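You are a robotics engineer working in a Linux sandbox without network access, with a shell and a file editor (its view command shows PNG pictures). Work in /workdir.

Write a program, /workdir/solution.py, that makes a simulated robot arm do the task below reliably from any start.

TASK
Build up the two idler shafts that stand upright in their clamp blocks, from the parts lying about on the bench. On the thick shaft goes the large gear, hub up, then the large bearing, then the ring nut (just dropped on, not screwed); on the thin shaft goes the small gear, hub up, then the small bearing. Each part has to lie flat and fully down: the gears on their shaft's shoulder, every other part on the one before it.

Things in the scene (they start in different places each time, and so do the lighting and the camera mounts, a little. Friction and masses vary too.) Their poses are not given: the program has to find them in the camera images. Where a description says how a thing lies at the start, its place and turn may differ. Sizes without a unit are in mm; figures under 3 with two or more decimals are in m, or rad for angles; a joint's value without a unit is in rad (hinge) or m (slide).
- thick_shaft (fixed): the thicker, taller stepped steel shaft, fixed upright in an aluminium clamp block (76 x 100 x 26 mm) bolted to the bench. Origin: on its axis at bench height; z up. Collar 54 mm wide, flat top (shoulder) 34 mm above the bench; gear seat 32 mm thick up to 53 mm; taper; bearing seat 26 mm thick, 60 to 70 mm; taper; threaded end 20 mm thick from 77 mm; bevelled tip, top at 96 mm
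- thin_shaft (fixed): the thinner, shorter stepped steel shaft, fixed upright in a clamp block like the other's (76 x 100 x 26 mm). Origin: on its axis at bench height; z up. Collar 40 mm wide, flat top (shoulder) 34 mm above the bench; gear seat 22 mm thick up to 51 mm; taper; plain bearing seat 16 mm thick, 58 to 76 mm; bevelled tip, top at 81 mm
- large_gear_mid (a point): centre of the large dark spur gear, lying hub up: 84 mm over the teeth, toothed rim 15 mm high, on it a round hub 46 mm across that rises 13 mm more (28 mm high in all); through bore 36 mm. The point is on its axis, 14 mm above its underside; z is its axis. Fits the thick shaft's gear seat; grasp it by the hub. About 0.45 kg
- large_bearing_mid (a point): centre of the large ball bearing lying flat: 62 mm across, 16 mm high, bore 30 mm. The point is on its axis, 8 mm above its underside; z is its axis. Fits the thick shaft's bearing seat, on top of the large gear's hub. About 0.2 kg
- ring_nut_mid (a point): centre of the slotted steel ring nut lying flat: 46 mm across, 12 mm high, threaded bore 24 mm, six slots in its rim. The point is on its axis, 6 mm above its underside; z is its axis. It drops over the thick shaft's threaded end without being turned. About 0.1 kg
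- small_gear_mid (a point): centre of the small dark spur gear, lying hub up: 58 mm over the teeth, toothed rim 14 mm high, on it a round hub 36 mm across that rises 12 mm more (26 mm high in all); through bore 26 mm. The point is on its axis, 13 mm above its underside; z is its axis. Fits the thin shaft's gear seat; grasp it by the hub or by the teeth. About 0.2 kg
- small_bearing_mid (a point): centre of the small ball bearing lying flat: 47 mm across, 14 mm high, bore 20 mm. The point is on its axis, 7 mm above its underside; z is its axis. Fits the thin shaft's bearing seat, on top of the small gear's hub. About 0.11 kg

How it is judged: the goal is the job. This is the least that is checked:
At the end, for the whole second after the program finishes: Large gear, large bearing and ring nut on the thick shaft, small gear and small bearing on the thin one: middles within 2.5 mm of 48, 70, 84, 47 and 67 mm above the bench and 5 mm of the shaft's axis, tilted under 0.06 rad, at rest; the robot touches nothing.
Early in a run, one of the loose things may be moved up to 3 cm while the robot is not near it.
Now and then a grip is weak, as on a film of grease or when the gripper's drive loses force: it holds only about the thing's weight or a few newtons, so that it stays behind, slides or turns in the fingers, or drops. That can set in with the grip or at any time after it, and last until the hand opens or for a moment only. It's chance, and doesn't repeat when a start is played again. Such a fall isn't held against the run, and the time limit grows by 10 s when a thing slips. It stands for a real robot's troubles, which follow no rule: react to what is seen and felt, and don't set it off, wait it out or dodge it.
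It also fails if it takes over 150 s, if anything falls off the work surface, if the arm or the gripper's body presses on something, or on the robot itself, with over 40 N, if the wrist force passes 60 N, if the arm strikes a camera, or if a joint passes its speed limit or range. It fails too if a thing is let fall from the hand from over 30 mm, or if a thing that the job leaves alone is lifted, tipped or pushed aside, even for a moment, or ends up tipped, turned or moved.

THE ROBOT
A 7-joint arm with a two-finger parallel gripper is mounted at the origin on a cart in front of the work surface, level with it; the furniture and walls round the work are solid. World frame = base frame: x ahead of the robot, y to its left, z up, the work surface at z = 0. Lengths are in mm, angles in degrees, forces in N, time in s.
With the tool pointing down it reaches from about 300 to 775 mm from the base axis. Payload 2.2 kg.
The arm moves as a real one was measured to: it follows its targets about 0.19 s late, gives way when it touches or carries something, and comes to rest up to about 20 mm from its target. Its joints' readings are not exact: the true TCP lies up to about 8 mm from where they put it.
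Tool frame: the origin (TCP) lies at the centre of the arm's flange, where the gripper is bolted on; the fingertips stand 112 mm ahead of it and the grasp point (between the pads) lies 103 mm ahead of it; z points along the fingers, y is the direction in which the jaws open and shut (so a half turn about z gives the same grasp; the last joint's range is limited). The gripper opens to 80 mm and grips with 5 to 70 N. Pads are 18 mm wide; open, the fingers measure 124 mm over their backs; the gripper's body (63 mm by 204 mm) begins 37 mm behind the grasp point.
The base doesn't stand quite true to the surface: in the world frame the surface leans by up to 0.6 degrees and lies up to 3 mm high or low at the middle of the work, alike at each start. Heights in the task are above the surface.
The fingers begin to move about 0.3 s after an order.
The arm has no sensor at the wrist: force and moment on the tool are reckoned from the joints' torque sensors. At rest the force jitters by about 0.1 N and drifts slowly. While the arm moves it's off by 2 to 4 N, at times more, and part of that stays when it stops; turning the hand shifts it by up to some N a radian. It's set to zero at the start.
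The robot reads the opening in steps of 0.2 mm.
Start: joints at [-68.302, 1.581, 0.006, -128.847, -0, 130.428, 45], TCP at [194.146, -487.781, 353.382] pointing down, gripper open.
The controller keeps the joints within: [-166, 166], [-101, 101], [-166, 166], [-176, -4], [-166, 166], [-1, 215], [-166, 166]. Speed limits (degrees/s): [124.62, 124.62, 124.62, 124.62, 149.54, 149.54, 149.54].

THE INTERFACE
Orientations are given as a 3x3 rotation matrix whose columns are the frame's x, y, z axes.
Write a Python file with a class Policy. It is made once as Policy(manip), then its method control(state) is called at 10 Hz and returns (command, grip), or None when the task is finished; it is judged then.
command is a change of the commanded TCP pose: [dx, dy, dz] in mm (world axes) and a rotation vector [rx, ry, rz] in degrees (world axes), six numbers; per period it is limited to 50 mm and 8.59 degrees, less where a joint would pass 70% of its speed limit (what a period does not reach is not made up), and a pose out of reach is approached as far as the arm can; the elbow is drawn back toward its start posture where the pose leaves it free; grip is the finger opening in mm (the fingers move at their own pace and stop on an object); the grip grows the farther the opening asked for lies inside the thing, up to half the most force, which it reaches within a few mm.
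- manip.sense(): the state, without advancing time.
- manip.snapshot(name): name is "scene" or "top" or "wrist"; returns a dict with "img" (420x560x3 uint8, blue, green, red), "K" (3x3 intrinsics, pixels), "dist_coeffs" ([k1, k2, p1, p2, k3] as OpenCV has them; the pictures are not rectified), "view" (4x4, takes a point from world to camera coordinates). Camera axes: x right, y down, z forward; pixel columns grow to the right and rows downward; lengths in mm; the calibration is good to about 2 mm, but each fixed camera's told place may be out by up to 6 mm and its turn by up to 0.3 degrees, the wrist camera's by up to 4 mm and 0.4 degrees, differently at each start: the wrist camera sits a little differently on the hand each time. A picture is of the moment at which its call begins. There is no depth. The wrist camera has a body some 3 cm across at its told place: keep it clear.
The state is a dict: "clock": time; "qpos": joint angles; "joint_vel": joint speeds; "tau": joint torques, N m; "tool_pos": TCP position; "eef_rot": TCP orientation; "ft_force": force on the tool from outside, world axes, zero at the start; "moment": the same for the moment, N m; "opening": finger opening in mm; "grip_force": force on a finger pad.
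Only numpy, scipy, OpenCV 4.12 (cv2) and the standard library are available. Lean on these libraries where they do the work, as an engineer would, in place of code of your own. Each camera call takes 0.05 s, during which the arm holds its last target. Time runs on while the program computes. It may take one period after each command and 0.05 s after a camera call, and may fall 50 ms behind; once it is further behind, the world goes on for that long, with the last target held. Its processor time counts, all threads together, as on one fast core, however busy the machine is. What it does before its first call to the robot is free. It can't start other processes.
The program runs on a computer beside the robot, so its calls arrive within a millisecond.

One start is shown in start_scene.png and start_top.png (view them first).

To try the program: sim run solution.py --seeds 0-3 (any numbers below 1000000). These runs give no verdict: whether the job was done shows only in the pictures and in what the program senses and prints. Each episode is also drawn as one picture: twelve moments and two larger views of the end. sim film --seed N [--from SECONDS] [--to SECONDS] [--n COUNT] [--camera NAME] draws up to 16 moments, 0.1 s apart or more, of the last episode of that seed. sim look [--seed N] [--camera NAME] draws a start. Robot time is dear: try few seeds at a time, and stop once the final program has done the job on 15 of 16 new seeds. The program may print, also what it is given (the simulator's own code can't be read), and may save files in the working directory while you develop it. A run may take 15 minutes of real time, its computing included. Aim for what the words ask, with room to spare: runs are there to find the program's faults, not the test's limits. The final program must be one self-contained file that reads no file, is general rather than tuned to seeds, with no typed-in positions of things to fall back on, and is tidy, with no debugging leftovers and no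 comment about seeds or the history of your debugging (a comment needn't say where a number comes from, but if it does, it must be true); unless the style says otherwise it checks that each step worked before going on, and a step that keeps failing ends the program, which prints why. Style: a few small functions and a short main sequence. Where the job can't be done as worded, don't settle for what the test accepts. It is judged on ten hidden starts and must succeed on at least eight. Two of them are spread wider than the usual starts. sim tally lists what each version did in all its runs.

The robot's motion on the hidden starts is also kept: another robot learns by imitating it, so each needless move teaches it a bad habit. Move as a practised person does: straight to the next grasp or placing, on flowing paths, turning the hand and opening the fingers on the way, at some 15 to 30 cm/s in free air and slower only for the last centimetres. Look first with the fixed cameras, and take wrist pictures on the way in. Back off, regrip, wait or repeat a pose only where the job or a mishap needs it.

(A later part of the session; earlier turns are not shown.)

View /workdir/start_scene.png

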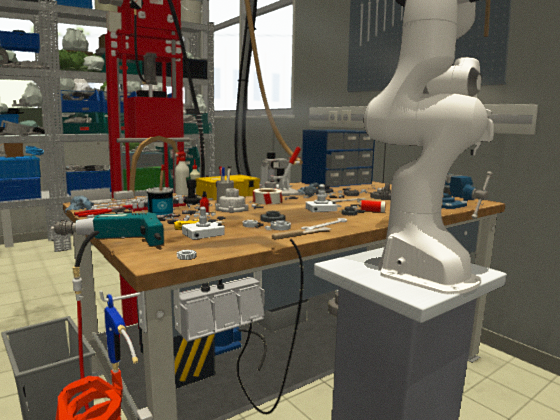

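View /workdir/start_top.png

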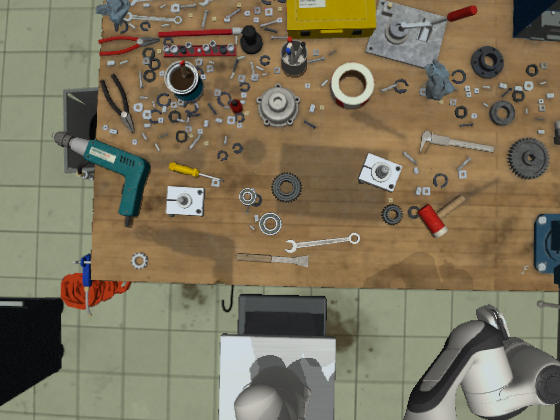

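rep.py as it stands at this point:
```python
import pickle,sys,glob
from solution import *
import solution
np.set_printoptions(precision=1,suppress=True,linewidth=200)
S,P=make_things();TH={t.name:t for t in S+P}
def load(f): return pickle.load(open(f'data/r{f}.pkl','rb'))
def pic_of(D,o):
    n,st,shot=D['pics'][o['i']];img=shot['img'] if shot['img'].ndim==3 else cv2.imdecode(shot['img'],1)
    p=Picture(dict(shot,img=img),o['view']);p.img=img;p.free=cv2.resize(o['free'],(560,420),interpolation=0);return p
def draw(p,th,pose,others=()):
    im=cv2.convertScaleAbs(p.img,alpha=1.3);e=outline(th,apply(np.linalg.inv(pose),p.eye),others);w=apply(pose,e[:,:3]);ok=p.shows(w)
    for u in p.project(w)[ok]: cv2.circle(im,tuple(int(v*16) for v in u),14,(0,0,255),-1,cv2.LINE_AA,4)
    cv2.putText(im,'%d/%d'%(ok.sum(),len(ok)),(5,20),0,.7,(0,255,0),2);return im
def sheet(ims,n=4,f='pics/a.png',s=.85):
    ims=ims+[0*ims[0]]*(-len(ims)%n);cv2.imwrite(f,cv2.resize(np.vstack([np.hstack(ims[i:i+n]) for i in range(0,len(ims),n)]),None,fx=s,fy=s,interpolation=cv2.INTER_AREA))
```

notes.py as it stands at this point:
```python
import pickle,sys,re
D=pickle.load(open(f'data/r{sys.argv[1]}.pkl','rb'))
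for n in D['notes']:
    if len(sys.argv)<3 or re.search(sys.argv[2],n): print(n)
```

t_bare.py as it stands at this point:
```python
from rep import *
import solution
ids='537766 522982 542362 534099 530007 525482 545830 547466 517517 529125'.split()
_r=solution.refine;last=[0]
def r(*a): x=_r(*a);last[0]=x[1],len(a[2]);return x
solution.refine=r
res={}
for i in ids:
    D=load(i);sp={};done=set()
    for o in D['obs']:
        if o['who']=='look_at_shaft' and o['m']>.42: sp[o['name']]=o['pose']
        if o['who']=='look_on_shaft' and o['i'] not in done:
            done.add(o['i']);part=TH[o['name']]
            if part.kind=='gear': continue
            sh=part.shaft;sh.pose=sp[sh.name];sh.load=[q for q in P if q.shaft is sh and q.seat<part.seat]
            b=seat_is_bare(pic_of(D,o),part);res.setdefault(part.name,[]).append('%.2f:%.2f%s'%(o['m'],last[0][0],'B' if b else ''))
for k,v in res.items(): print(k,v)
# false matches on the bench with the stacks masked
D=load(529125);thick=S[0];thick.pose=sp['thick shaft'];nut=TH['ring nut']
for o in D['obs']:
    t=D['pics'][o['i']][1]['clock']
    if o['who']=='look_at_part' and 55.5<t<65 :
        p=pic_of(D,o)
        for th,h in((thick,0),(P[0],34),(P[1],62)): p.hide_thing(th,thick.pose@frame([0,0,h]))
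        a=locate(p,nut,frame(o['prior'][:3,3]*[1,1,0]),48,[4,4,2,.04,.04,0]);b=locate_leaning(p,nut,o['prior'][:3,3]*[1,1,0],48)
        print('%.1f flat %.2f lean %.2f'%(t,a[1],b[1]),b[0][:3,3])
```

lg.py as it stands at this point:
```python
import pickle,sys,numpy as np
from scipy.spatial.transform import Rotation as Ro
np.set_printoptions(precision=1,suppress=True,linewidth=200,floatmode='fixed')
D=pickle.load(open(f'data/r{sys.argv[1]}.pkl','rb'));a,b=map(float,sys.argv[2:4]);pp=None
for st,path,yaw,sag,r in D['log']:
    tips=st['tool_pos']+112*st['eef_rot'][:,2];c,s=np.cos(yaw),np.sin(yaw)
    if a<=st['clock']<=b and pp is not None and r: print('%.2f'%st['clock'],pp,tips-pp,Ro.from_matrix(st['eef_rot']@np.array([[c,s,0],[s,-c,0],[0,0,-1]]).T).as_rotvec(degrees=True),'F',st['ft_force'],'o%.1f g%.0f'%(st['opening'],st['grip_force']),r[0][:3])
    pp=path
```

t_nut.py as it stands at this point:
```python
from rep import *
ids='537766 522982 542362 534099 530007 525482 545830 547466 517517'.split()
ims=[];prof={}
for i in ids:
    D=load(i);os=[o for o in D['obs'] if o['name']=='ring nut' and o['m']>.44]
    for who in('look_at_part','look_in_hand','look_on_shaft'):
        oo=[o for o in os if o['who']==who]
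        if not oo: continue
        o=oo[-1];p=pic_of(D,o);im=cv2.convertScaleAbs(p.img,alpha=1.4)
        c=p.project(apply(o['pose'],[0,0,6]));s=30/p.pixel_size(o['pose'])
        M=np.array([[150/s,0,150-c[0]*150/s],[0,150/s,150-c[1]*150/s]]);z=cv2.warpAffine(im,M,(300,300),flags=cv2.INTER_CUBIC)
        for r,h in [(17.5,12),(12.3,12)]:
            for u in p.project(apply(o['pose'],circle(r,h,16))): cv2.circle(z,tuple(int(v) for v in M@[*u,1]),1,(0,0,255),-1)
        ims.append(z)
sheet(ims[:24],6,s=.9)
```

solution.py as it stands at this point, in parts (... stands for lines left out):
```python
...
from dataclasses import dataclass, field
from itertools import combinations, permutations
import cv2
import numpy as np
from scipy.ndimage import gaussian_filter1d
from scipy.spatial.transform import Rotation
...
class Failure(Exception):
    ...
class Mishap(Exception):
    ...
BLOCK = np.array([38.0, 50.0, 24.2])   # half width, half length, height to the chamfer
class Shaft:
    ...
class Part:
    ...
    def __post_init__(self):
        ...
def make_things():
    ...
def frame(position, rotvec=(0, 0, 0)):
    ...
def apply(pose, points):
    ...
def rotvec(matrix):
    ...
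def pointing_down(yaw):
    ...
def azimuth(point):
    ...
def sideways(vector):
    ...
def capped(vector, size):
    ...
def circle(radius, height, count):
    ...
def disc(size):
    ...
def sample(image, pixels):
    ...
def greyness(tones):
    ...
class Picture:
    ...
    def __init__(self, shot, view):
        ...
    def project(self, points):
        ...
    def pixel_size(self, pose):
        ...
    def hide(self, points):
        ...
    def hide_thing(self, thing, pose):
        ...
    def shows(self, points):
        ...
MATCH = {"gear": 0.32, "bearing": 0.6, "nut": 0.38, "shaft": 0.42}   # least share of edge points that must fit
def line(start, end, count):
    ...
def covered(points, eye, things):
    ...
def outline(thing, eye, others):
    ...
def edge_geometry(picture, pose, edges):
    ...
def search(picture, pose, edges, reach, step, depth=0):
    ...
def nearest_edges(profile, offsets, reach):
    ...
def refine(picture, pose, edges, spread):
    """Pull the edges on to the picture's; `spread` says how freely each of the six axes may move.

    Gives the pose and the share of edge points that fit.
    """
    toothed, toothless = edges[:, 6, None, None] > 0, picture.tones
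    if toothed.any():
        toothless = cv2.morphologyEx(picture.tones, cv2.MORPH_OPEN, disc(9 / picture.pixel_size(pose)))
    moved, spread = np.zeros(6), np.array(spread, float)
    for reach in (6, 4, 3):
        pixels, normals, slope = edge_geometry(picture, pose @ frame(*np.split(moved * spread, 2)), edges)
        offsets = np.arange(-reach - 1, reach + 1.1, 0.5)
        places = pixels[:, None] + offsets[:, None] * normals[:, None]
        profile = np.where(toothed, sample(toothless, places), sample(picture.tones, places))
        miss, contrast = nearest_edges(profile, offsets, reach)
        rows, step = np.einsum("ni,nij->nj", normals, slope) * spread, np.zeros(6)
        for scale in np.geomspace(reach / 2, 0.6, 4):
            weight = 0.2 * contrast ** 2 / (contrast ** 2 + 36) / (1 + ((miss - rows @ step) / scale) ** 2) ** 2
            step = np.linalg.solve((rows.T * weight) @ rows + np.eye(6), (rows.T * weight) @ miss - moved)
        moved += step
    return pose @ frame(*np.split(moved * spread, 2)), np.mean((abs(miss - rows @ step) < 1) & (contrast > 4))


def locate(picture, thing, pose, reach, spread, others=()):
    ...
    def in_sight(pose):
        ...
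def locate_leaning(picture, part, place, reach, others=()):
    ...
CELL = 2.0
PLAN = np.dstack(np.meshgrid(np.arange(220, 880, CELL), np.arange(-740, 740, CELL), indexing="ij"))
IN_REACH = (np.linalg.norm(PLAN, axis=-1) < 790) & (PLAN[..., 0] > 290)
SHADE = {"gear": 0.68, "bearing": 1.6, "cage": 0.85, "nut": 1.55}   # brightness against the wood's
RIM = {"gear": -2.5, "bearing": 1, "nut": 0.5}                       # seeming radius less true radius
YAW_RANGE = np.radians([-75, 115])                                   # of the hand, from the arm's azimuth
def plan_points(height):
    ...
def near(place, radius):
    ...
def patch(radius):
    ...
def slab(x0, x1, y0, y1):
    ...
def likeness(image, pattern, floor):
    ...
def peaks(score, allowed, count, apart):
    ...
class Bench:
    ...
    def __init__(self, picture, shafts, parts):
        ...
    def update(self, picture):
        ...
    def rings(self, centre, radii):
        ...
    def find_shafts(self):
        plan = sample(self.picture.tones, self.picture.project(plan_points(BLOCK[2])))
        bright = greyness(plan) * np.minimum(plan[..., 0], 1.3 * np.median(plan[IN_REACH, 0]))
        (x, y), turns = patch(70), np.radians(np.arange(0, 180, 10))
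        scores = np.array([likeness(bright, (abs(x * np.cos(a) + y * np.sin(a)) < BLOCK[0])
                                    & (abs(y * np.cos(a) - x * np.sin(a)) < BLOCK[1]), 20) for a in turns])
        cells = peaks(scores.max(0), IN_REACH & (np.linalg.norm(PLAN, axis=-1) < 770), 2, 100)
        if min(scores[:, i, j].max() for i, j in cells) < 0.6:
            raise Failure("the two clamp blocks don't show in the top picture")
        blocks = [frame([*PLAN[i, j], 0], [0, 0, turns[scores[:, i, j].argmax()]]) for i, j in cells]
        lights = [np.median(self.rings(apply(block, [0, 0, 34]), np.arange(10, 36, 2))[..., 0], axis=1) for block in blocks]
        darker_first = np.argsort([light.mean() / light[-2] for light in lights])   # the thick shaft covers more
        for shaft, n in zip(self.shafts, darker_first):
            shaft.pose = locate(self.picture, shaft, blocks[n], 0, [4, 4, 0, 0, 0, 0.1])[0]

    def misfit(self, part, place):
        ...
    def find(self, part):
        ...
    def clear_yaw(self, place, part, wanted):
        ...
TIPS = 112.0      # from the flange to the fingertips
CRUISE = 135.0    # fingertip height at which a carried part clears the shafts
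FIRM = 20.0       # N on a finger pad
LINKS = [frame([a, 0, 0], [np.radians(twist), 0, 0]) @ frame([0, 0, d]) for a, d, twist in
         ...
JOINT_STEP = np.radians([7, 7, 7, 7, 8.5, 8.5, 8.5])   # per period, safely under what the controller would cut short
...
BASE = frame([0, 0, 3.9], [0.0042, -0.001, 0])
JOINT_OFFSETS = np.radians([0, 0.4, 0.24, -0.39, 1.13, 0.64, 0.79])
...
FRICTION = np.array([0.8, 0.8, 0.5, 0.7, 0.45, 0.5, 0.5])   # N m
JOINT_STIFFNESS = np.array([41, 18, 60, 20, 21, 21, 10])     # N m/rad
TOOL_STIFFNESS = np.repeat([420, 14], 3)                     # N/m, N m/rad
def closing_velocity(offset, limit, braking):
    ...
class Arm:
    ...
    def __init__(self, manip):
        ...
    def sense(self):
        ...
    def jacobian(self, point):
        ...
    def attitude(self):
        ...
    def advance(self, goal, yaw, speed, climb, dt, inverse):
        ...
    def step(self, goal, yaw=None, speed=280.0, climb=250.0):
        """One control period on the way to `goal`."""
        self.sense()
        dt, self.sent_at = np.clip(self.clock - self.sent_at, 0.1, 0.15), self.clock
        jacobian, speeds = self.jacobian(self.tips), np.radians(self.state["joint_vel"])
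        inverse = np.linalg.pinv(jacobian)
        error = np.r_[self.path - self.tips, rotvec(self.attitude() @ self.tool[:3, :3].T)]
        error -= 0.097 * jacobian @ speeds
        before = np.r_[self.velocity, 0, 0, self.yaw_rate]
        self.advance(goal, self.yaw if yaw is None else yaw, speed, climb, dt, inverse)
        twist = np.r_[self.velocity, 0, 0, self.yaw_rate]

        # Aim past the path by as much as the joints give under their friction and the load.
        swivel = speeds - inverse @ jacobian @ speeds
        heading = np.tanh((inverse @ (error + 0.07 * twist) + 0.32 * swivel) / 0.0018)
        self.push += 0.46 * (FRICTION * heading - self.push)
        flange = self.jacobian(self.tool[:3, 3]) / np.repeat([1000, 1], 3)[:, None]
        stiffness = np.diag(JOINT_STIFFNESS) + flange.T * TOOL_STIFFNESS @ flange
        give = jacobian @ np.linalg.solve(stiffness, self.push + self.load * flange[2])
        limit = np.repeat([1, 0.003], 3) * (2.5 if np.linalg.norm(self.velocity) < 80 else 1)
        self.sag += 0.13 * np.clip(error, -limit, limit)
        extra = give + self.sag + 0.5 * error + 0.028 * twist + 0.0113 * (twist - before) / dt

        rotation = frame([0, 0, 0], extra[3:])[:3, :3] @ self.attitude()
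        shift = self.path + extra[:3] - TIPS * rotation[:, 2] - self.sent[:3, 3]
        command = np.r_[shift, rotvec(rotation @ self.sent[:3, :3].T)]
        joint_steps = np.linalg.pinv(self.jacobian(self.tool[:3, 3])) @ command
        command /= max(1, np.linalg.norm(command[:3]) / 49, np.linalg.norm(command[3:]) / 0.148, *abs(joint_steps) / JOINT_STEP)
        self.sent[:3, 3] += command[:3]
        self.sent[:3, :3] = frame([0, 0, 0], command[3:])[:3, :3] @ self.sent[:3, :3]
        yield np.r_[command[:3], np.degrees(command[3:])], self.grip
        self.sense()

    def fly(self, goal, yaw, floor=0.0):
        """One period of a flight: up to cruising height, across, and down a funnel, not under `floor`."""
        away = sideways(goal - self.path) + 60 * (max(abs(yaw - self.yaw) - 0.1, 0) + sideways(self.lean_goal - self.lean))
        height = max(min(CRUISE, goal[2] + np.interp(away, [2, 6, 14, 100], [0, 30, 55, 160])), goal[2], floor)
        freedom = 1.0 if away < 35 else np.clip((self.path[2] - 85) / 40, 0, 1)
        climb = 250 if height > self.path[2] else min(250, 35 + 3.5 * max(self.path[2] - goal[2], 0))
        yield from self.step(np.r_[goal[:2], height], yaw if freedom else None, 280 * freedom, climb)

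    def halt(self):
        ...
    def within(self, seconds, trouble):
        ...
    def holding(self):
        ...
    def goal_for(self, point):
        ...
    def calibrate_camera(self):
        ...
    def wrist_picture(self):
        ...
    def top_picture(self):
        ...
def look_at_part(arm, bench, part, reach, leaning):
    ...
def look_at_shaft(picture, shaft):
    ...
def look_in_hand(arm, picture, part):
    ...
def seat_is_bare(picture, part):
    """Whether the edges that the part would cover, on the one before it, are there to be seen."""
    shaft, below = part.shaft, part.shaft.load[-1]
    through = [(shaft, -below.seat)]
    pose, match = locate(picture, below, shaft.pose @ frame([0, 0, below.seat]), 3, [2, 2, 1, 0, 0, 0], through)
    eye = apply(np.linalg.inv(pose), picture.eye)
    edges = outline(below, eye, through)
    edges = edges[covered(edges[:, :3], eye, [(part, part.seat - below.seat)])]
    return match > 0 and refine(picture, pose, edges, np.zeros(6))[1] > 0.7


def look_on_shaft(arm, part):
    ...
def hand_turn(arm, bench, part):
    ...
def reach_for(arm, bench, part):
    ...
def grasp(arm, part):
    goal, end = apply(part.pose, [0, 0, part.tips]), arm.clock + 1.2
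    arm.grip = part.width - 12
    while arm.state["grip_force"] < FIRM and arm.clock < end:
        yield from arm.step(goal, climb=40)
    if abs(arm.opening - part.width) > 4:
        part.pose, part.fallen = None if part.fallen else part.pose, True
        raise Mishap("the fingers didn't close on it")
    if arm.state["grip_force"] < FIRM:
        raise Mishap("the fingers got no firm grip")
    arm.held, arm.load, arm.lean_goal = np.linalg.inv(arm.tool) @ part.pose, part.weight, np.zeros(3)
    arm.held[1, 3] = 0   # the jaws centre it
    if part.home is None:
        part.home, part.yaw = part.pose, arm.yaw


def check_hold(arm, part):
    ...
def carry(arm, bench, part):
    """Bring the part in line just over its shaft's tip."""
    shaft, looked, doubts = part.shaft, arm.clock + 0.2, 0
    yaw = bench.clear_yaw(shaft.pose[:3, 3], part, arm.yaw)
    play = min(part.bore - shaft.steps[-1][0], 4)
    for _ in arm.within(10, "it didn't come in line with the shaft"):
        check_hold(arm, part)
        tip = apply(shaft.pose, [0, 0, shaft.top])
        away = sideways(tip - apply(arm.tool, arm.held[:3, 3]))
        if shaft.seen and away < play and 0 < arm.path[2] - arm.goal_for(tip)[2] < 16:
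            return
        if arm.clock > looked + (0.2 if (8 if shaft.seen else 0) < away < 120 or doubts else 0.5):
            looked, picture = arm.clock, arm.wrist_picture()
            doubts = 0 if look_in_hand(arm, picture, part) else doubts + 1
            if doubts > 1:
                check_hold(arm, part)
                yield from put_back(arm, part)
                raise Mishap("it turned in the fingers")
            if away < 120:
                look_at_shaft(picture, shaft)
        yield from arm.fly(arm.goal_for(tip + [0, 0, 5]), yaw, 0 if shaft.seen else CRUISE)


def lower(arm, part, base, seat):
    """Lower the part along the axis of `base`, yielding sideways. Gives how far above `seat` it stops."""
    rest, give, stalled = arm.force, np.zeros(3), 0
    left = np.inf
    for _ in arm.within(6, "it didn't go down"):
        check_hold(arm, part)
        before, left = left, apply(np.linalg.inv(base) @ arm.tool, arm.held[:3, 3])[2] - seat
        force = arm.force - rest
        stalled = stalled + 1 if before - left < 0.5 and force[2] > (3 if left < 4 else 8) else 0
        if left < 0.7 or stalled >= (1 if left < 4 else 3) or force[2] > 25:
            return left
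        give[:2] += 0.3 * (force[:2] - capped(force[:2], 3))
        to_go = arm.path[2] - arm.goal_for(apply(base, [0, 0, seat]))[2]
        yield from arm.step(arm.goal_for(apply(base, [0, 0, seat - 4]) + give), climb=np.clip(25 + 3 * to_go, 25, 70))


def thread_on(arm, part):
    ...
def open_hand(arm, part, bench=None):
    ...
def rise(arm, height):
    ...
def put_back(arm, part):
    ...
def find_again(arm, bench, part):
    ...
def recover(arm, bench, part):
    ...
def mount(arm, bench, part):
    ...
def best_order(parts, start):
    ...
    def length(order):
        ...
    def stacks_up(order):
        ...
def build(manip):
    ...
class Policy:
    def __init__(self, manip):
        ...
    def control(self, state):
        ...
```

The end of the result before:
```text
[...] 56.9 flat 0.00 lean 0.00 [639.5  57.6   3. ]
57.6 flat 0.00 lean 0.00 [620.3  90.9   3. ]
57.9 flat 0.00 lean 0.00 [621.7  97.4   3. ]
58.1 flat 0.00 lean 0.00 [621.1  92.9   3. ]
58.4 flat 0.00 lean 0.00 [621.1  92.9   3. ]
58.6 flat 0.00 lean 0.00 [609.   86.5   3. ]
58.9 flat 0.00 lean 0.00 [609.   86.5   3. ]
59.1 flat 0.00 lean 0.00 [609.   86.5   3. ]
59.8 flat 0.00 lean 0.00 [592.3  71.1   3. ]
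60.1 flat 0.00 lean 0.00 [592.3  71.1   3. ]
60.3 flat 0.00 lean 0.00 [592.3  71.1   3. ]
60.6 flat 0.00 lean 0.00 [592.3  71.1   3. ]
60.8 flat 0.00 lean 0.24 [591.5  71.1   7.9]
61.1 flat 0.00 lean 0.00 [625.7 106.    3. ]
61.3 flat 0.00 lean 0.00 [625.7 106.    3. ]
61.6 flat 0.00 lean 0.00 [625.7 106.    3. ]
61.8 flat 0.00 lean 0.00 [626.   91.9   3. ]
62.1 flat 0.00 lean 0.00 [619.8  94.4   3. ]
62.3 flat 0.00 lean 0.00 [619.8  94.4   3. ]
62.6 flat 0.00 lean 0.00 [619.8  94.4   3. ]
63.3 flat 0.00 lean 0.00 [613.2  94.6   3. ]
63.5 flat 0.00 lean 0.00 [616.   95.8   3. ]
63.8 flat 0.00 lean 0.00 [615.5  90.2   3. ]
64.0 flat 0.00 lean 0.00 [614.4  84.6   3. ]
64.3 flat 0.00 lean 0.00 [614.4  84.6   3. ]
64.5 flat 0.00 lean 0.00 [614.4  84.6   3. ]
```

```bash
cd /workdir && sed -i 's/np.zeros(6))\[1\] > 0.7/np.zeros(6))[1] > 0.65/' solution.py && cat > t_stat.py <<'E'
from rep import *
ids=sys.argv[1:] or '537766 522982 542362 534099 530007 525482 545830 547466 517517'.split()
R={}
for i in ids:
    for o in load(i)['obs']:
        if o['m']>0: R.setdefault((o['who'],o['name']),[]).append(o['m'])
for k in sorted(R): print(k,len(R[k]),' '.join('%.2f'%x for x in sorted(R[k])[:14]),'| med %.2f'%np.median(R[k]))
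E
python3 t_stat.py; python3 notes.py 517517 | head -40
```

```text
('find_shafts', 'thick shaft') 9 0.51 0.55 0.56 0.60 0.60 0.63 0.63 0.64 0.75 | med 0.60
('find_shafts', 'thin shaft') 9 0.55 0.56 0.60 0.63 0.67 0.68 0.68 0.68 0.70 | med 0.67
('look_at_part', 'large bearing') 55 0.48 0.49 0.56 0.59 0.64 0.66 0.72 0.80 0.87 0.91 0.92 0.95 0.95 0.95 | med 0.97
('look_at_part', 'large gear') 41 0.52 0.53 0.53 0.59 0.59 0.60 0.63 0.63 0.64 0.65 0.66 0.66 0.67 0.67 | med 0.69
('look_at_part', 'ring nut') 68 0.30 0.32 0.33 0.48 0.48 0.49 0.54 0.58 0.59 0.60 0.60 0.61 0.61 0.61 | med 0.66
('look_at_part', 'small bearing') 49 0.61 0.66 0.87 0.89 0.91 0.92 0.94 0.95 0.95 0.95 0.96 0.96 0.96 0.96 | med 0.98
('look_at_part', 'small gear') 52 0.38 0.39 0.43 0.47 0.49 0.53 0.54 0.54 0.55 0.56 0.57 0.57 0.62 0.63 | med 0.71
('look_at_shaft', 'thick shaft') 113 0.49 0.49 0.49 0.50 0.50 0.53 0.54 0.55 0.55 0.55 0.57 0.57 0.57 0.61 | med 0.73
('look_at_shaft', 'thin shaft') 64 0.42 0.50 0.58 0.63 0.63 0.65 0.65 0.65 0.67 0.68 0.69 0.69 0.71 0.71 | med 0.82
('look_in_hand', 'large bearing') 51 0.11 0.14 0.15 0.80 0.81 0.81 0.81 0.81 0.83 0.83 0.83 0.84 0.84 0.85 | med 0.90
('look_in_hand', 'large gear') 49 0.13 0.27 0.43 0.44 0.44 0.45 0.46 0.46 0.47 0.52 0.67 0.68 0.68 0.68 | med 0.71
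('look_in_hand', 'ring nut') 42 0.11 0.41 0.43 0.43 0.48 0.49 0.50 0.52 0.58 0.58 0.59 0.59 0.60 0.60 | med 0.61
('look_in_hand', 'small bearing') 39 0.14 0.80 0.81 0.82 0.82 0.85 0.85 0.86 0.87 0.87 0.88 0.88 0.89 0.89 | med 0.90
('look_in_hand', 'small gear') 43 0.14 0.19 0.29 0.33 0.38 0.40 0.41 0.42 0.44 0.46 0.55 0.58 0.60 0.61 | med 0.65
('look_on_shaft', 'large bearing') 21 0.09 0.11 0.13 0.14 0.16 0.17 0.19 0.21 0.22 0.23 0.27 0.28 0.66 0.88 | med 0.27
('look_on_shaft', 'large gear') 20 0.09 0.10 0.11 0.11 0.14 0.16 0.16 0.16 0.17 0.17 0.20 0.48 0.52 0.53 | med 0.18
('look_on_shaft', 'ring nut') 15 0.18 0.19 0.23 0.26 0.27 0.31 0.45 0.48 0.49 0.51 0.54 0.55 0.60 0.61 | med 0.48
('look_on_shaft', 'small bearing') 9 0.87 0.87 0.91 0.91 0.93 0.94 0.96 0.96 0.99 | med 0.93
('look_on_shaft', 'small gear') 9 0.37 0.50 0.59 0.60 0.60 0.62 0.62 0.66 0.67 | med 0.60
0.28 find_shafts thick shaft [ 658.2 -201.     0. ]  0.64
0.28 find_shafts thin shaft [674.4 241.6   0. ]  0.70
0.33 > reach_for
2.28 look_at_part small gear [423.4  12.5  -0. ] tilt 0.0 0.79
2.53 look_at_part small gear [423.4  12.7  -0. ] tilt 0.0 0.54
2.78 look_at_part small gear [423.4  12.9  -0. ] tilt 0.0 0.54
3.03 look_at_part small gear [423.6  13.3  -0.1] tilt 0.0 0.39
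3.53 > grasp
4.13 grasped 34.05 [  1.4   0.  129.2] tipz 17.1 yaw -68
4.13 > carry
4.43 > recover
4.43 > reach_for
4.58 look_at_part small gear [426.8  13.2  -0.3] tilt 0.1 0.43
4.83 look_at_part small gear [426.5  13.   -0.5] tilt 0.3 0.56
5.08 look_at_part small gear [426.4  13.3  -0.9] tilt 0.2 0.57
5.33 look_at_part small gear [426.3  13.2  -1.2] tilt 0.1 0.49
5.73 > grasp
6.33 grasped 34.28 [  0.8   0.  128.8] tipz 15.6 yaw -68
6.33 > carry
7.18 look_in_hand small gear [  0.8   0.1 129. ] tilt 0.3 0.40
7.73 look_in_hand small gear [  0.6   0.3 129.3] tilt 0.2 0.46
7.98 look_in_hand small gear [  1.1   0.3 129.1] tilt 0.6 0.38
7.98 look_at_shaft thin shaft [667.7 238.5  -0.1]  0.84
8.23 look_in_hand small gear [  0.8   0.3 129.1] tilt 0.2 0.44
8.23 look_at_shaft thin shaft [667.8 238.7  -0.1]  0.81
8.48 look_in_hand small gear [  0.8   0.6 129.3] tilt 0.4 0.42
8.48 look_at_shaft thin shaft [667.9 238.8  -0.2]  0.82
8.58 > lower
9.58 lowered -1.38 [ 0.9 -0.4]
10.48 look_on_shaft small gear [-0.4 -0.6 -0.1]  0.37
10.48 look_at_shaft thin shaft [668.  239.2  -0.2]  0.79
10.48 > reach_for
11.33 look_at_part large gear [546.2   4.8   0.1] tilt 0.0 0.73
11.58 look_at_part large gear [546.1   4.8   0.1] tilt 0.0 0.64
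11.83 look_at_part large gear [546.    5.    0.1] tilt 0.0 0.59
12.08 look_at_part large gear [546.1   5.1   0. ] tilt 0.0 0.52
12.38 > grasp
12.98 grasped 43.81 [ -1.5   0.  131.5] tipz 19.6 yaw -54
12.98 > carry
13.83 look_in_hand large gear [ -1.5   0.1 131.9] tilt 0.3 0.47
```

```bash
cd /workdir && cat > t_con.py <<'E'
import re,numpy as np
from rep import *
src=open('solution.py').read()
ids='522982 534099 525482 545830 547466 517517'.split()
Ds=[load(i) for i in ids]
rng=np.random.default_rng(0)
for name,sub in [('base',None),('rel.06','contrast *= np.clip(66 / (profile[..., 0].mean(1) + 1), 1, 2)'),('rel.04','contrast *= np.clip(100 / (profile[..., 0].mean(1) + 1), 1, 3)')]:
    s=src if not sub else src.replace("        rows, step = np.einsum","        "+sub+"\n        rows, step = np.einsum")
    G={'__name__':'solution'};exec(s,G);T={};F={}
    for D in Ds:
        for o in D['obs']:
            if 'gear' not in o['name'] and 'nut' not in o['name']: continue
            th=TH[o['name']];p=pic_of(D,o);oth=[(TH[n],h) for n,h in o['others']]
            m=G['locate'](p,th,o['prior'],o['reach'],o['spread'],oth)[1]
            if o['m']>0:(T if o['m']>(.28 if 'gear' in th.name else .36) else F).setdefault((o['who'],th.kind),[]).append(m)
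            if o['who']=='look_on_shaft' and o['m']>.35 and th.kind=='gear':
                F.setdefault(('up8','gear'),[]).append(G['locate'](p,th,o['prior']@frame([0,0,12]),3,o['spread'],oth)[1])
    print(name)
    for k in sorted(T): print('  T',k,np.sort(T[k])[:6]*100,'med %.0f'%(100*np.median(T[k])))
    for k in sorted(F): print('  F',k,np.sort(F[k])[::-1][:6]*100)
E
python3 t_con.py
```

```text
base
  T ('look_at_part', 'gear') [38.5 38.7 40.3 46.9 48.7 52. ] med 67
  T ('look_at_part', 'nut') [47.8 48.2 49.3 54.4 58.4 59.1] med 66
  T ('look_in_hand', 'gear') [30.  31.  39.2 39.5 41.9 41.9] med 67
  T ('look_in_hand', 'nut') [40.8 45.3 47.2 47.2 48.1 50.5] med 62
  T ('look_on_shaft', 'gear') [37.1 48.3 49.7 52.4 53.1 59.4] med 60
  T ('look_on_shaft', 'nut') [43.5 46.4 48.  49.2 53.6 59.7] med 49
  F ('look_at_part', 'nut') [33.1 31.9 30.4]
  F ('look_in_hand', 'gear') [12.8 12.2]
  F ('look_in_hand', 'nut') [11.1]
  F ('look_on_shaft', 'gear') [17.6 16.5 15.5 14.  13.8 13.3]
  F ('look_on_shaft', 'nut') [30.9 26.8 26.2 23.1 19.4 17.9]
  F ('up8', 'gear') [28.9 27.7 26.9 24.3 24.  23.1]
rel.06
  T ('look_at_part', 'gear') [38.7 40.3 40.5 48.  48.7 52. ] med 67
  T ('look_at_part', 'nut') [47.8 48.2 49.3 54.4 58.4 59.1] med 66
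  T ('look_in_hand', 'gear') [39.5 41.9 44.4 44.4 44.5 45.5] med 68
  T ('look_in_hand', 'nut') [42.7 45.3 47.2 47.2 48.1 50.5] med 62
  T ('look_on_shaft', 'gear') [36.5 53.4 54.1 56.2 59.1 59.4] med 60
  T ('look_on_shaft', 'nut') [43.5 46.4 48.  49.2 53.6 59.7] med 49
  F ('look_at_part', 'nut') [33.1 31.9 30.4]
  F ('look_in_hand', 'gear') [13.4 13. ]
  F ('look_in_hand', 'nut') [11.1]
  F ('look_on_shaft', 'gear') [17.6 16.5 15.  14.  13.8 13.3]
  F ('look_on_shaft', 'nut') [30.9 26.8 26.2 23.1 19.4 17.9]
  F ('up8', 'gear') [29.9 28.9 25.7 24.  23.8 23.6]
rel.04
  T ('look_at_part', 'gear') [38.5 48.5 50.8 51.  52.4 54.5] med 70
  T ('look_at_part', 'nut') [45.6 48.2 50.  54.4 59.1 59.1] med 66
  T ('look_in_hand', 'gear') [49.2 49.2 50.  51.6 53.6 54.5] med 68
  T ('look_in_hand', 'nut') [44.7 46.2 46.2 48.1 48.1 51.5] med 61
  T ('look_on_shaft', 'gear') [44.  53.1 57.2 58.2 60.4 61.7] med 62
  T ('look_on_shaft', 'nut') [38.7 46.4 48.  50.  54.4 59.7] med 49
  F ('look_at_part', 'nut') [34.6 31.9 30.4]
  F ('look_in_hand', 'gear') [13.8 12.2]
  F ('look_in_hand', 'nut') [11.1]
  F ('look_on_shaft', 'gear') [16.7 16.5 15.1 15.  14.4 13.8]
  F ('look_on_shaft', 'nut') [30.9 28.5 26.2 23.1 20.2 19.4]
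  F ('up8', 'gear') [30.1 28.9 27.5 26.  25.  24.9]
```

```bash
cd /workdir && python3 - <<'E'
s=open('solution.py').read()
a='''    return pose @ frame(*np.split(moved * spread, 2)), np.mean((abs(miss - rows @ step) < 1) & (contrast > 4))
'''
b='''    distinct = contrast > np.clip(0.04 * profile[..., 0].mean(1), 1.5, 4)
    return pose @ frame(*np.split(moved * spread, 2)), np.mean(distinct & (abs(miss - rows @ step) < 1))
'''
assert a in s
open('solution.py','w').write(s.replace(a,b))
E
sed -i "s/^for name,sub in .*/for name,sub in [('now',None)]:/" t_con.py; python3 t_con.py; python3 t_bare.py | head -3; python3 t_top.py | tail -17
cat > inj2.py <<'E'
_li=look_in_hand;_n2=dict(k=0)
def look_in_hand(arm,picture,part):
    r=_li(arm,picture,part)
    if part.name=='small gear' and arm.tips[2]>110 and _n2['k']<2: _n2['k']+=1;return False
    return r
_AT=lambda rng:25
_FIRST=5
E
cat solution.py devtail.py inject.py inj2.py > dev.py; sim run dev.py --seeds 10
```

```text
now
  T ('look_at_part', 'gear') [38.5 45.9 48.5 51.3 52.8 54.8] med 70
  T ('look_at_part', 'nut') [47.8 48.2 49.3 54.4 58.4 59.1] med 67
  T ('look_in_hand', 'gear') [47.6 50.  51.6 53.2 54.2 55.5] med 68
  T ('look_in_hand', 'nut') [40.8 45.3 47.2 47.2 48.1 50.5] med 62
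  T ('look_on_shaft', 'gear') [43.4 53.6 57.2 57.7 60.6 62.5] med 63
  T ('look_on_shaft', 'nut') [43.5 47.2 48.  49.2 53.6 59.7] med 49
  F ('look_at_part', 'nut') [33.1 31.9 30.4]
  F ('look_in_hand', 'gear') [13.8 12.8]
  F ('look_in_hand', 'nut') [11.1]
  F ('look_on_shaft', 'gear') [17.6 16.5 15.5 14.  13.8 13.3]
  F ('look_on_shaft', 'nut') [30.9 27.6 26.2 23.1 20.9 17.9]
  F ('up8', 'gear') [29.9 28.9 28.7 25.5 25.  24.9]
large bearing ['0.93:0.17', '0.92:0.20', '0.92:0.20', '0.89:0.17', '0.91:0.17', '0.91:0.15', '0.28:0.75B', '0.66:0.13', '0.22:0.74B', '0.95:0.20', '0.88:0.19', '0.91:0.19']
small bearing ['0.96:0.21', '0.93:0.21', '0.99:0.18', '0.87:0.21', '0.91:0.21', '0.87:0.25', '0.94:0.30', '0.96:0.30', '0.91:0.27', '0.90:0.29']
ring nut ['0.62:0.30', '0.45:0.23', '0.55:0.32', '0.61:0.19', '0.60:0.33', '0.51:0.29', '0.49:0.34', '0.31:0.94B', '0.27:0.93B', '0.54:0.22', '0.48:0.29', '0.25:0.83B', '0.34:0.82B', '0.25:0.84B', '0.35:0.80B', '0.41:0.97B', '0.30:0.85B']
cal 0.87 0 0.64 0.042 [-1.41  1.13 -0.88] [] [1, 0, 4, 0, 0, 2, 3]
cal 0.95 1 0.53 0.042 [-0.82 -2.95 -0.28] [] [1, 1, 4, 2, 0, 2, 3]
cal 0.82 2 0.53 0.040 [-2.51  0.04  0.8 ] [] [1, 0, 6, 2, 0, 3, 0]
cal 0.92 3 0.54 0.041 [ 0.94 -0.1  -1.18] [] [1, 0, 4, 0, 0, 0, 2]
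cal 0.88 4 0.48 0.036 [ 1.2  -0.22  3.36] [] [1, 0, 4, 2, 0, 0, 0]
cal 0.85 5 0.47 0.035 [2.98 0.55 2.26] [] [0, 0, 3, 3, 0, 2, 3]
cal 0.92 6 0.46 0.035 [ 0.73  0.9  -2.33] [] [0, 0, 0, 2, 0, 3, 2]
cal 0.93 7 0.45 0.035 [ 0.79 -1.47 -0.61] [] [0, 0, 2, 2, 0, 3, 0]
cal 0.77 8 0.46 0.034 [-0.42 -1.95 -0.44] [] [1, 0, 2, 0, 0, 2, 2]
cal 0.93 9 0.44 0.034 [ 0.46  1.21 -0.73] [] [0, 0, 4, 2, 0, 2, 2]
cal 0.98 10 0.45 0.034 [-1.92 -2.7   2.16] [] [0, 0, 4, 0, 0, 4, 1]
cal 0.82 11 0.45 0.037 [-2.63  0.52  1.39] [] [0, 0, 4, 2, 0, 3, 2]
cal 0.97 12 0.43 0.033 [ 1.94 -0.54 -1.78] [] [1, 0, 2, 0, 0, 4, 0]
cal 0.78 13 0.44 0.034 [ 0.41  1.49 -1.46] [] [0, 1, 3, 2, 0, 3, 0]
cal 0.95 14 0.45 0.034 [-1.2   0.65 -0.17] [] [0, 0, 3, 2, 0, 3, 0]
cal 0.97 15 0.45 0.032 [ 1.53 -3.88 -1.92] [] [1, 0, 3, 0, 0, 3, 0]
seed 10: ran (37.76 s, 0.31 s of it while the program computed)
  peaks (forces smoothed over 0.04 s; joint_speed as a share of its limit): {'wrist_N': 10.26, 'joint_speed': 0.51}
  printed:
    6.4 s, small gear: it turned in the fingers
    inject ring nut 34.6 at 25
    35.3 s, ring nut: it slipped from the fingers
    id 529125 t 36.5
seed 10 drawn, picture: /workdir/pics/film_35_10.png
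1 run
```

```bash
cd /workdir && python3 notes.py 529125 | awk '$1<12 || $1>32'; python3 lg.py 529125 3.5 8.5
```

View /workdir/pics/film_35_10.png

```text
0.25 find_shafts thick shaft [632.4 102.2   0. ]  0.75
0.25 find_shafts thin shaft [ 597.9 -323.4    0. ]  0.66
0.31 > reach_for
1.36 look_at_part small gear [ 486.2 -390.9   -0. ] tilt 0.0 0.68
1.61 look_at_part small gear [ 486.5 -390.9   -0.1] tilt 0.0 0.65
1.86 look_at_part small gear [ 486.7 -391.1   -0.1] tilt 0.0 0.70
2.11 look_at_part small gear [ 487.2 -391.3   -0.2] tilt 0.0 0.70
2.51 > grasp
3.11 grasped 35.19 [ -0.1   0.  127.7] tipz 15.5 yaw -28
3.11 > carry
3.86 look_in_hand small gear [  0.2  -0.3 128. ] tilt 0.5 0.62
3.86 look_at_shaft thin shaft [ 595.2 -327.    -0.1]  0.69
4.11 look_in_hand small gear [  0.   -0.2 128.2] tilt 0.5 0.62
4.11 > put_back
5.51 > lower
6.01 lowered 0.01 [-1.2  1.3]
6.41 > recover
6.51 > reach_for
6.96 look_at_part small gear [ 486.4 -392.3   -0.3] tilt 0.0 0.68
7.21 look_at_part small gear [ 486.1 -392.2   -0.4] tilt 0.0 0.68
7.61 > grasp
8.21 grasped 34.96 [  0.8   0.  128.3] tipz 15.9 yaw -29
8.21 > carry
8.96 look_in_hand small gear [  1.4  -0.3 128.7] tilt 0.7 0.59
8.96 look_at_shaft thin shaft [ 595.1 -327.1   -0.1]  0.71
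9.21 look_in_hand small gear [  1.2  -0.2 129.1] tilt 0.9 0.67
9.21 look_at_shaft thin shaft [ 595.2 -327.4   -0.2]  0.80
9.46 look_in_hand small gear [  0.9  -0.3 129.4] tilt 0.9 0.65
9.46 look_at_shaft thin shaft [ 595.2 -327.4   -0.3]  0.87
9.76 > lower
10.76 lowered -0.85 [0.1 0.6]
11.66 look_on_shaft small gear [ 0.3  0.2 -0.1]  0.67
11.66 look_at_shaft thin shaft [ 595.5 -327.5   -0.3]  0.74
11.66 > reach_for
32.16 look_at_part ring nut [625.6 -19.2   0. ] tilt 0.0 0.68
32.41 look_at_part ring nut [625.9 -19.1   0. ] tilt 0.0 0.64
32.81 > grasp
33.41 grasped 44.27 [ -0.    0.  115.1] tipz 3.2 yaw 39
33.41 > carry
33.96 look_in_hand ring nut [  0.6  -0.2 115.7] tilt 0.3 0.60
33.96 look_at_shaft thick shaft [628.8  97.4  -0.3]  0.98
34.21 look_in_hand ring nut [  0.3  -0.1 116.1] tilt 0.2 0.62
34.21 look_at_shaft thick shaft [629.5  97.5  -0.3]  0.61
34.46 look_in_hand ring nut [  0.1  -0.1 116.3] tilt 0.1 0.61
34.46 look_at_shaft thick shaft [629.5  97.   -0.4]  0.75
34.71 look_in_hand ring nut [  0.1  -0.  116.4] tilt 0.2 0.59
34.71 look_at_shaft thick shaft [629.5  97.   -0.4]  0.71
35.21 > lower
35.31 > recover
36.36 seat_is_bare large bearing [629.8  97.6  61.6]  0.62
36.36 look_on_shaft ring nut [-0.7 -0.7  0.2]  0.61
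36.36 look_at_shaft thick shaft [629.2  97.   -0.5]  0.82
3.51 [ 487.2 -391.3   91.9] [  4.2  -8.4 -33.5] [-1.2  0.5  1.5] F [ 0.7 -0.6 -3.8] o35.2 g35 [8.3 8.2 8.5]
3.61 [ 491.3 -388.7  109.8] [  1.7 -13.0 -22.9] [-1.4  0.3  1.5] F [-0.2 -1.4 -0.9] o35.2 g35 [19.0 12.3 11.2]
3.71 [ 502.6 -381.8  124.4] [ -8.5 -17.7 -15.4] [-1.5  0.2  1.5] F [-0.9 -2.4 -0.1] o35.2 g35 [25.8 10.2  8.2]
3.81 [ 520.6 -370.8  134.7] [-20.8 -20.0 -11.9] [-1.3  0.3  2.0] F [-0.3 -2.7 -0.8] o35.2 g35 [30.5 10.3 -7.0]
3.96 [ 553.7 -350.5  135.0] [-32.9 -19.0  -0.2] [-1.2  0.5  2.2] F [ 0.5 -0.8 -1.7] o35.2 g35 [12.9  2.3  3.4]
4.06 [ 569.5 -341.6  135.0] [-31.1 -14.6   4.6] [-1.3  0.4  1.9] F [-1.1 -0.9 -2.0] o35.2 g35 [-5.1 -3.3 -1.1]
4.21 [ 575.7 -338.4  135.0] [-10.9  -4.1   5.5] [-1.3  0.3  1.7] F [ 1.1 -0.3 -1.8] o35.2 g35 [-10.0  -3.9   1.7]
4.31 [ 572.0 -340.9  135.0] [ 0.2 -0.0  2.9] [-1.2  0.3  1.9] F [ 1.3  0.7 -1.9] o35.2 g35 [-17.6  -6.3   3.6]
4.41 [ 560.6 -347.9  135.0] [ 9.4  2.8 -0.0] [-1.3  0.5  1.6] F [ 0.7 -0.4 -2.6] o35.2 g35 [-25.3 -11.8   1.4]
4.51 [ 541.4 -359.3  135.0] [22.2  5.7 -0.9] [-1.4  0.8  1.2] F [ 1.6 -1.5 -2.0] o35.2 g35 [-13.9  -4.6   0.4]
4.61 [ 523.1 -370.1  135.0] [27.4  5.3 -1.6] [-1.1  0.9  1.3] F [ 0.7 -1.1 -3.0] o35.2 g35 [ -9.9  -3.6 -14.6]
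4.71 [ 508.5 -378.7  128.8] [24.1  1.1  4.8] [-0.9  0.8  1.4] F [-1.1 -2.1 -3.3] o35.2 g35 [ -7.6  -3.8 -18.9]
4.81 [ 497.6 -385.2  115.9] [18.2 -2.2 15.7] [-1.0  0.5  1.2] F [-2.3 -2.1 -1.1] o35.2 g35 [ -1.8  -4.7 -14.7]
4.91 [ 491.0 -389.1  101.3] [11.7 -2.7 21.1] [-1.2  0.5  1.2] F [-1.2 -2.5 -2.7] o35.2 g35 [  1.2  -3.3 -22.4]
5.01 [ 488.5 -390.5   82.9] [ 4.5 -0.9 26.0] [-1.2  0.6  1.4] F [-1.3 -1.3 -2.0] o35.2 g35 [  0.8  -5.6 -17.4]
5.11 [ 487.6 -391.1   64.2] [ 1.2  0.3 29.4] [-1.1  0.6  1.5] F [-1.5 -0.9 -1.5] o35.2 g35 [-1.0 -2.7 -6.5]
5.21 [ 487.2 -391.3   50.8] [ 0.3  0.2 24.7] [-1.1  0.5  1.5] F [-1.3 -1.3 -2.3] o35.2 g35 [ 1.1 -0.7 -5.3]
5.31 [ 487.1 -391.4   42.1] [-1.9 -0.5 16.0] [-1.0  0.6  1.5] F [-0.6 -0.9 -3.6] o35.2 g35 [2.0 0.9 0.3]
5.41 [ 487.1 -391.4   38.3] [-3.1 -2.0  8.1] [-0.9  0.8  1.5] F [-0.6 -0.5 -2.9] o35.2 g35 [-0.2  1.5 -1.3]
5.51 [ 487.1 -391.4   36.9] [-2.3 -3.5  4.3] [-0.9  0.8  1.5] F [-0.1 -0.3 -2.5] o35.2 g35 [ -1.8  -0.0 -19.2]
5.61 [ 487.0 -391.4   29.9] [-0.9 -4.6 10.7] [-1.0  0.7  1.5] F [-0.4 -0.6 -1.2] o35.2 g35 [-0.0 -0.1 -5.0]
5.71 [ 487.0 -391.4   23.2] [-0.4 -4.7 15.0] [-1.0  0.5  1.5] F [-0.4 -0.7 -0.3] o35.2 g35 [ 1.2 -0.3 -2.2]
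5.81 [ 487.0 -391.4   18.6] [-0.9 -3.9 12.0] [-1.0  0.4  1.5] F [-1.1 -0.6 -1.5] o35.2 g35 [ 1.2 -0.9 -0.2]
5.91 [ 487.0 -391.4   15.3] [-1.7 -3.0  6.8] [-0.8  0.5  1.5] F [-0.4 -0.1 -3.4] o35.2 g35 [ 0.0 -0.1  1.0]
6.01 [ 487.0 -391.4   13.3] [-1.0 -3.7  5.8] [-0.8  0.5  1.5] F [ 0.5 -0.6 -2.5] o35.2 g35 [-6.6  6.4 -2.0]
6.11 [ 485.9 -390.2   16.0] [ 1.1 -6.7  3.4] [-1.0  0.4  1.4] F [ 0.4 -1.1 -2.7] o35.2 g35 [-1.3  2.5  2.1]
6.21 [ 485.9 -390.2   16.0] [ 0.4 -7.1  2.6] [-1.0  0.5  1.4] F [-0.3 -0.5 -0.9] o35.2 g35 [-0.8  0.6  1.1]
6.31 [ 485.9 -390.2   16.0] [ 0.4 -7.1  2.6] [-1.0  0.5  1.4] F [-0.8 -1.0  0.6] o35.2 g35 [-0.8  0.3  0.5]
6.41 [ 485.9 -390.2   16.0] [ 0.5 -6.8  2.4] [-1.0  0.5  1.4] F [-0.1 -0.3 -0.3] o41.3 g0 [ 2.2 -5.5 -1.6]
6.51 [ 486.3 -392.0   15.4] [ 0.1 -4.2  2.5] [-1.0  0.4  1.6] F [-0.2 -0.4 -0.2] o50.6 g0 [ 0.0  1.0 23.2]
6.61 [ 486.5 -391.8   24.4] [-0.2 -4.3 -6.5] [-0.9  0.4  1.7] F [-0.1 -0.4 -0.1] o53.6 g0 [ 0.0  1.6 25.2]
6.71 [ 486.9 -391.5   42.2] [  0.5  -5.5 -21.4] [-1.1  0.2  1.7] F [-0.3 -0.7 -1.8] o54.0 g0 [-1.3  1.9  1.1]
6.81 [ 487.1 -391.3   55.3] [  2.1  -7.5 -22.3] [-1.2  0.1  1.7] F [ 0.1 -1.1 -1.3] o54.0 g0 [-1.2  2.3  0.8]
6.91 [ 487.1 -391.3   62.8] [  3.7  -9.2 -12.0] [-1.2  0.1  1.6] F [-0.1 -1.2  0.7] o54.0 g0 [  0.6  -0.9 -26.9]
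7.06 [ 487.2 -391.2   53.8] [ 3.4 -7.7 13.0] [-1.1  0.0  1.4] F [-0.2 -1.5  0.8] o54.0 g0 [  2.4  -5.2 -23.9]
7.16 [ 486.7 -391.8   38.8] [ 1.2 -4.0 24.9] [-0.9  0.4  1.5] F [ 0.2 -1.5  1.4] o54.0 g0 [ 4.2 -3.1  2.2]
7.31 [ 486.4 -392.2   22.2] [-3.2 -0.8 18.0] [-0.6  0.7  1.5] F [-0.2 -1.3  1.3] o54.0 g0 [ 2.3 -1.1  7.6]
7.41 [ 486.2 -392.2   19.0] [-4.8 -0.6  5.9] [-0.6  0.7  1.4] F [-1.5 -0.9 -0.1] o54.0 g0 [-1.2  0.6 -2.2]
7.51 [ 486.2 -392.2   17.8] [-3.1 -2.1  2.1] [-0.7  0.6  1.4] F [-1.3 -0.7  0.2] o54.0 g0 [-2.8  1.6 -5.2]
7.61 [ 486.2 -392.2   17.4] [ 0.3 -4.7  5.1] [-1.0  0.3  1.4] F [-1.8 -1.2  0.3] o54.0 g0 [-2.5  2.2 -4.5]
7.71 [ 486.1 -392.2   17.2] [ 1.5 -5.7  6.3] [-1.1  0.2  1.5] F [-2.0 -0.8  0.0] o54.0 g0 [ 1.2 -0.8 -0.3]
7.81 [ 486.1 -392.2   17.2] [ 0.8 -5.5  5.2] [-1.0  0.3  1.5] F [-1.2 -0.9 -0.1] o54.0 g0 [ 0.2 -0.1  1.9]
7.91 [ 486.1 -392.2   17.1] [-0.0 -4.9  3.0] [-0.9  0.5  1.5] F [-1.8 -1.1  0.0] o54.0 g0 [-0.5 -0.0  3.1]
8.01 [ 486.1 -392.2   17.1] [-0.5 -4.5  1.9] [-0.9  0.5  1.5] F [-1.8 -1.2  0.1] o47.9 g0 [-0.5  0.2  0.7]
8.11 [ 486.1 -392.2   17.1] [-0.5 -4.5  1.9] [-0.9  0.5  1.5] F [-1.7 -1.1  0.2] o38.4 g0 [-0.3  0.1  0.3]
8.21 [ 486.1 -392.2   17.1] [-0.5 -4.5  1.9] [-0.9  0.5  1.5] F [-1.5 -1.2  0.8] o35.0 g35 [-0.7  0.6 26.9]
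8.31 [ 486.1 -392.2   26.1] [-0.5 -4.6 -7.0] [-0.9  0.5  1.5] F [-1.2 -1.4 -0.9] o35.0 g35 [-0.8  0.4 25.6]
8.41 [ 486.1 -392.2   44.1] [  0.6  -5.5 -22.0] [-1.0  0.3  1.5] F [-1.4 -0.7 -3.9] o35.0 g35 [-1.8  1.3 29.3]
```

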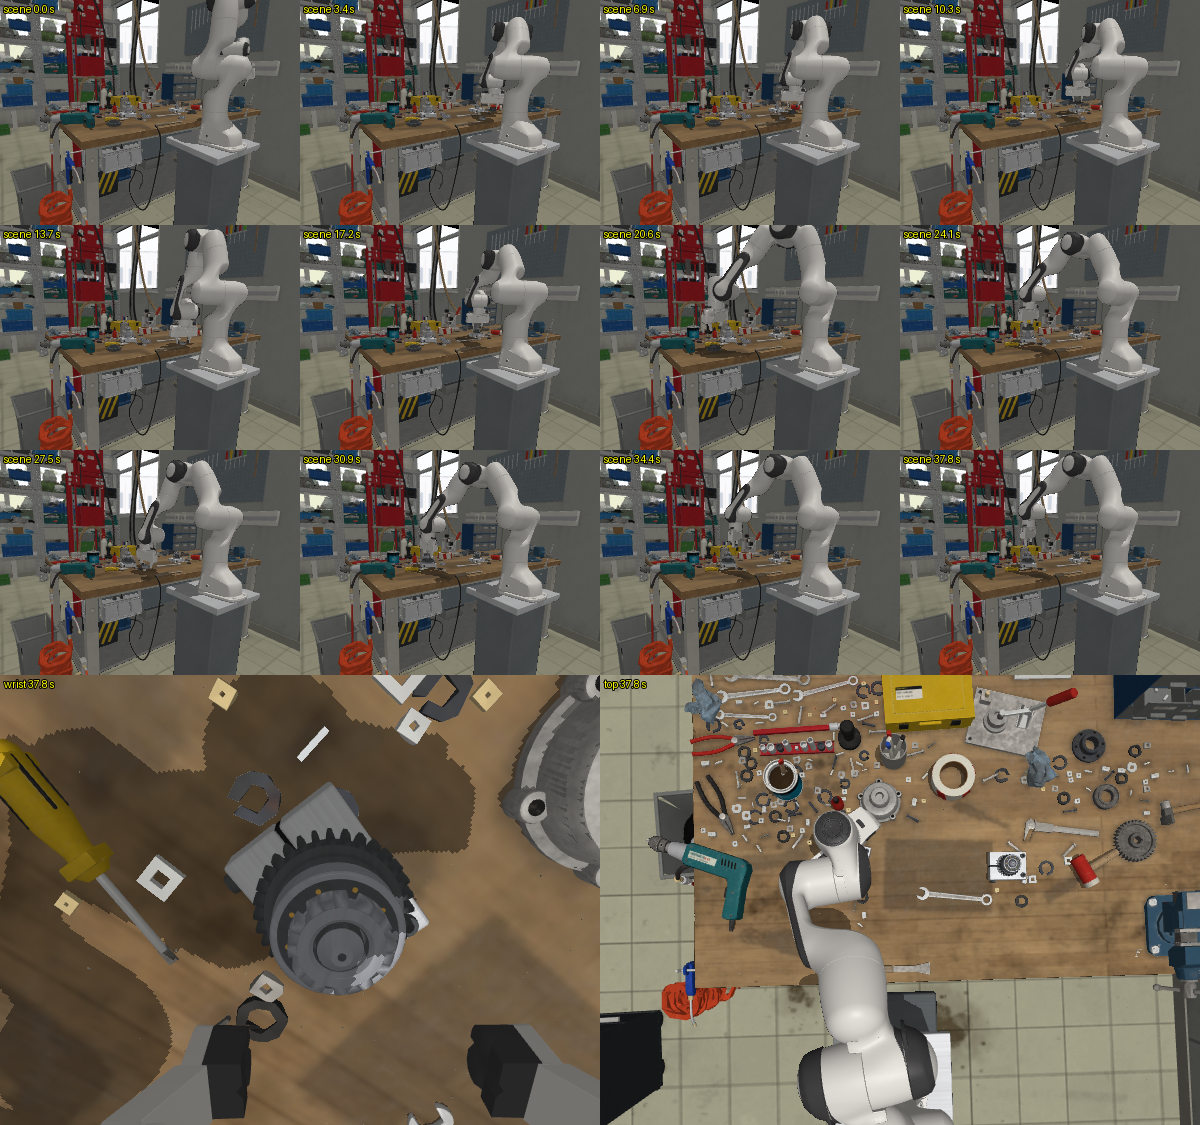

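```bash
cd /workdir && python3 - <<'E'
s=open('solution.py').read()
def rep(a,b):
    global s
    assert s.count(a)==1,a
    s=s.replace(a,b)
rep('''        lights = [np.median(self.rings(apply(block, [0, 0, 34]), np.arange(10, 36, 2))[..., 0], axis=1) for block in blocks]
''','''        collars = [self.rings(apply(block, [0, 0, 34]), np.arange(10, 36, 2)) for block in blocks]
        lights = [np.median(tones[..., 0], axis=1) for tones in collars]
''')
rep('''        joint_steps = np.linalg.pinv(self.jacobian(self.tool[:3, 3])) @ command
        command /= max(1, np.linalg.norm(command[:3]) / 49, np.linalg.norm(command[3:]) / 0.148, *abs(joint_steps) / JOINT_STEP)
''','''        joint_steps = abs(np.linalg.pinv(self.jacobian(self.tool[:3, 3])) @ command) / JOINT_STEP
        command /= max(1, np.linalg.norm(command[:3]) / 49, np.linalg.norm(command[3:]) / 0.148, *joint_steps)
''')
rep('''        away = sideways(goal - self.path) + 60 * (max(abs(yaw - self.yaw) - 0.1, 0) + sideways(self.lean_goal - self.lean))
''','''        to_turn = max(abs(yaw - self.yaw) - 0.1, 0) + sideways(self.lean_goal - self.lean)
        away = sideways(goal - self.path) + 60 * to_turn
''')
rep('''        if arm.clock > looked + (0.2 if (8 if shaft.seen else 0) < away < 120 or doubts else 0.5):
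''','''        closing_in = away < 120 and (away > 8 or not shaft.seen)
        if arm.clock > looked + (0.2 if closing_in or doubts else 0.5):
''')
rep('''        part.pose, part.fallen = None if part.fallen else part.pose, True
''','''        if part.fallen:
            part.pose = None   # to be sought from above
        part.fallen = True
''')
rep('''    rest, give, stalled = arm.force, np.zeros(3), 0
    left = np.inf
''','''    rest, give, stalled, left = arm.force, np.zeros(3), 0, np.inf
''')
open('solution.py','w').write(s)
E
awk 'length>120{print FNR": "length}' solution.py; python3 -m pyflakes solution.py 2>&1 | head
sed -i 's/^_AT=.*/_AT=lambda rng:75/; s/<2: _n2/<0: _n2/' inj2.py; cat solution.py devtail.py inject.py inj2.py > dev.py; sim run dev.py --seeds 10;  python3 notes.py 529125 | awk '$1>28'
```

```text
seed 10: ran (32.52 s, 0.27 s of it while the program computed)
  peaks (forces smoothed over 0.04 s; joint_speed as a share of its limit): {'wrist_N': 7.83, 'joint_speed': 0.51}
  printed:
    inject ring nut 29.3 at 75
    30.1 s, ring nut: it slipped from the fingers
    id 529125 t 31.2
seed 10 drawn, picture: /workdir/pics/film_36_10.png
1 run
28.27 grasped 44.49 [ -0.1   0.  114.9] tipz 3.0 yaw 39
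28.27 > carry
28.82 look_in_hand ring nut [  0.7  -0.3 115.3] tilt 0.3 0.55
28.82 look_at_shaft thick shaft [628.9  97.5  -0.3]  1.00
29.07 look_in_hand ring nut [  0.3  -0.2 115.7] tilt 0.3 0.63
29.07 look_at_shaft thick shaft [629.5  97.5  -0.3]  0.59
29.32 look_in_hand ring nut [  0.1  -0.1 116. ] tilt 0.3 0.61
29.32 look_at_shaft thick shaft [629.5  97.1  -0.4]  0.74
29.57 look_in_hand ring nut [ -0.1  -0.1 116.2] tilt 0.3 0.68
29.57 look_at_shaft thick shaft [629.5  97.   -0.4]  0.71
30.07 > recover
31.12 seat_is_bare large bearing [630.   97.6  61.6]  0.69
31.12 look_on_shaft ring nut [-0.6 -2.8  0. ]  0.56
31.12 look_at_shaft thick shaft [629.3  97.   -0.5]  0.73
```

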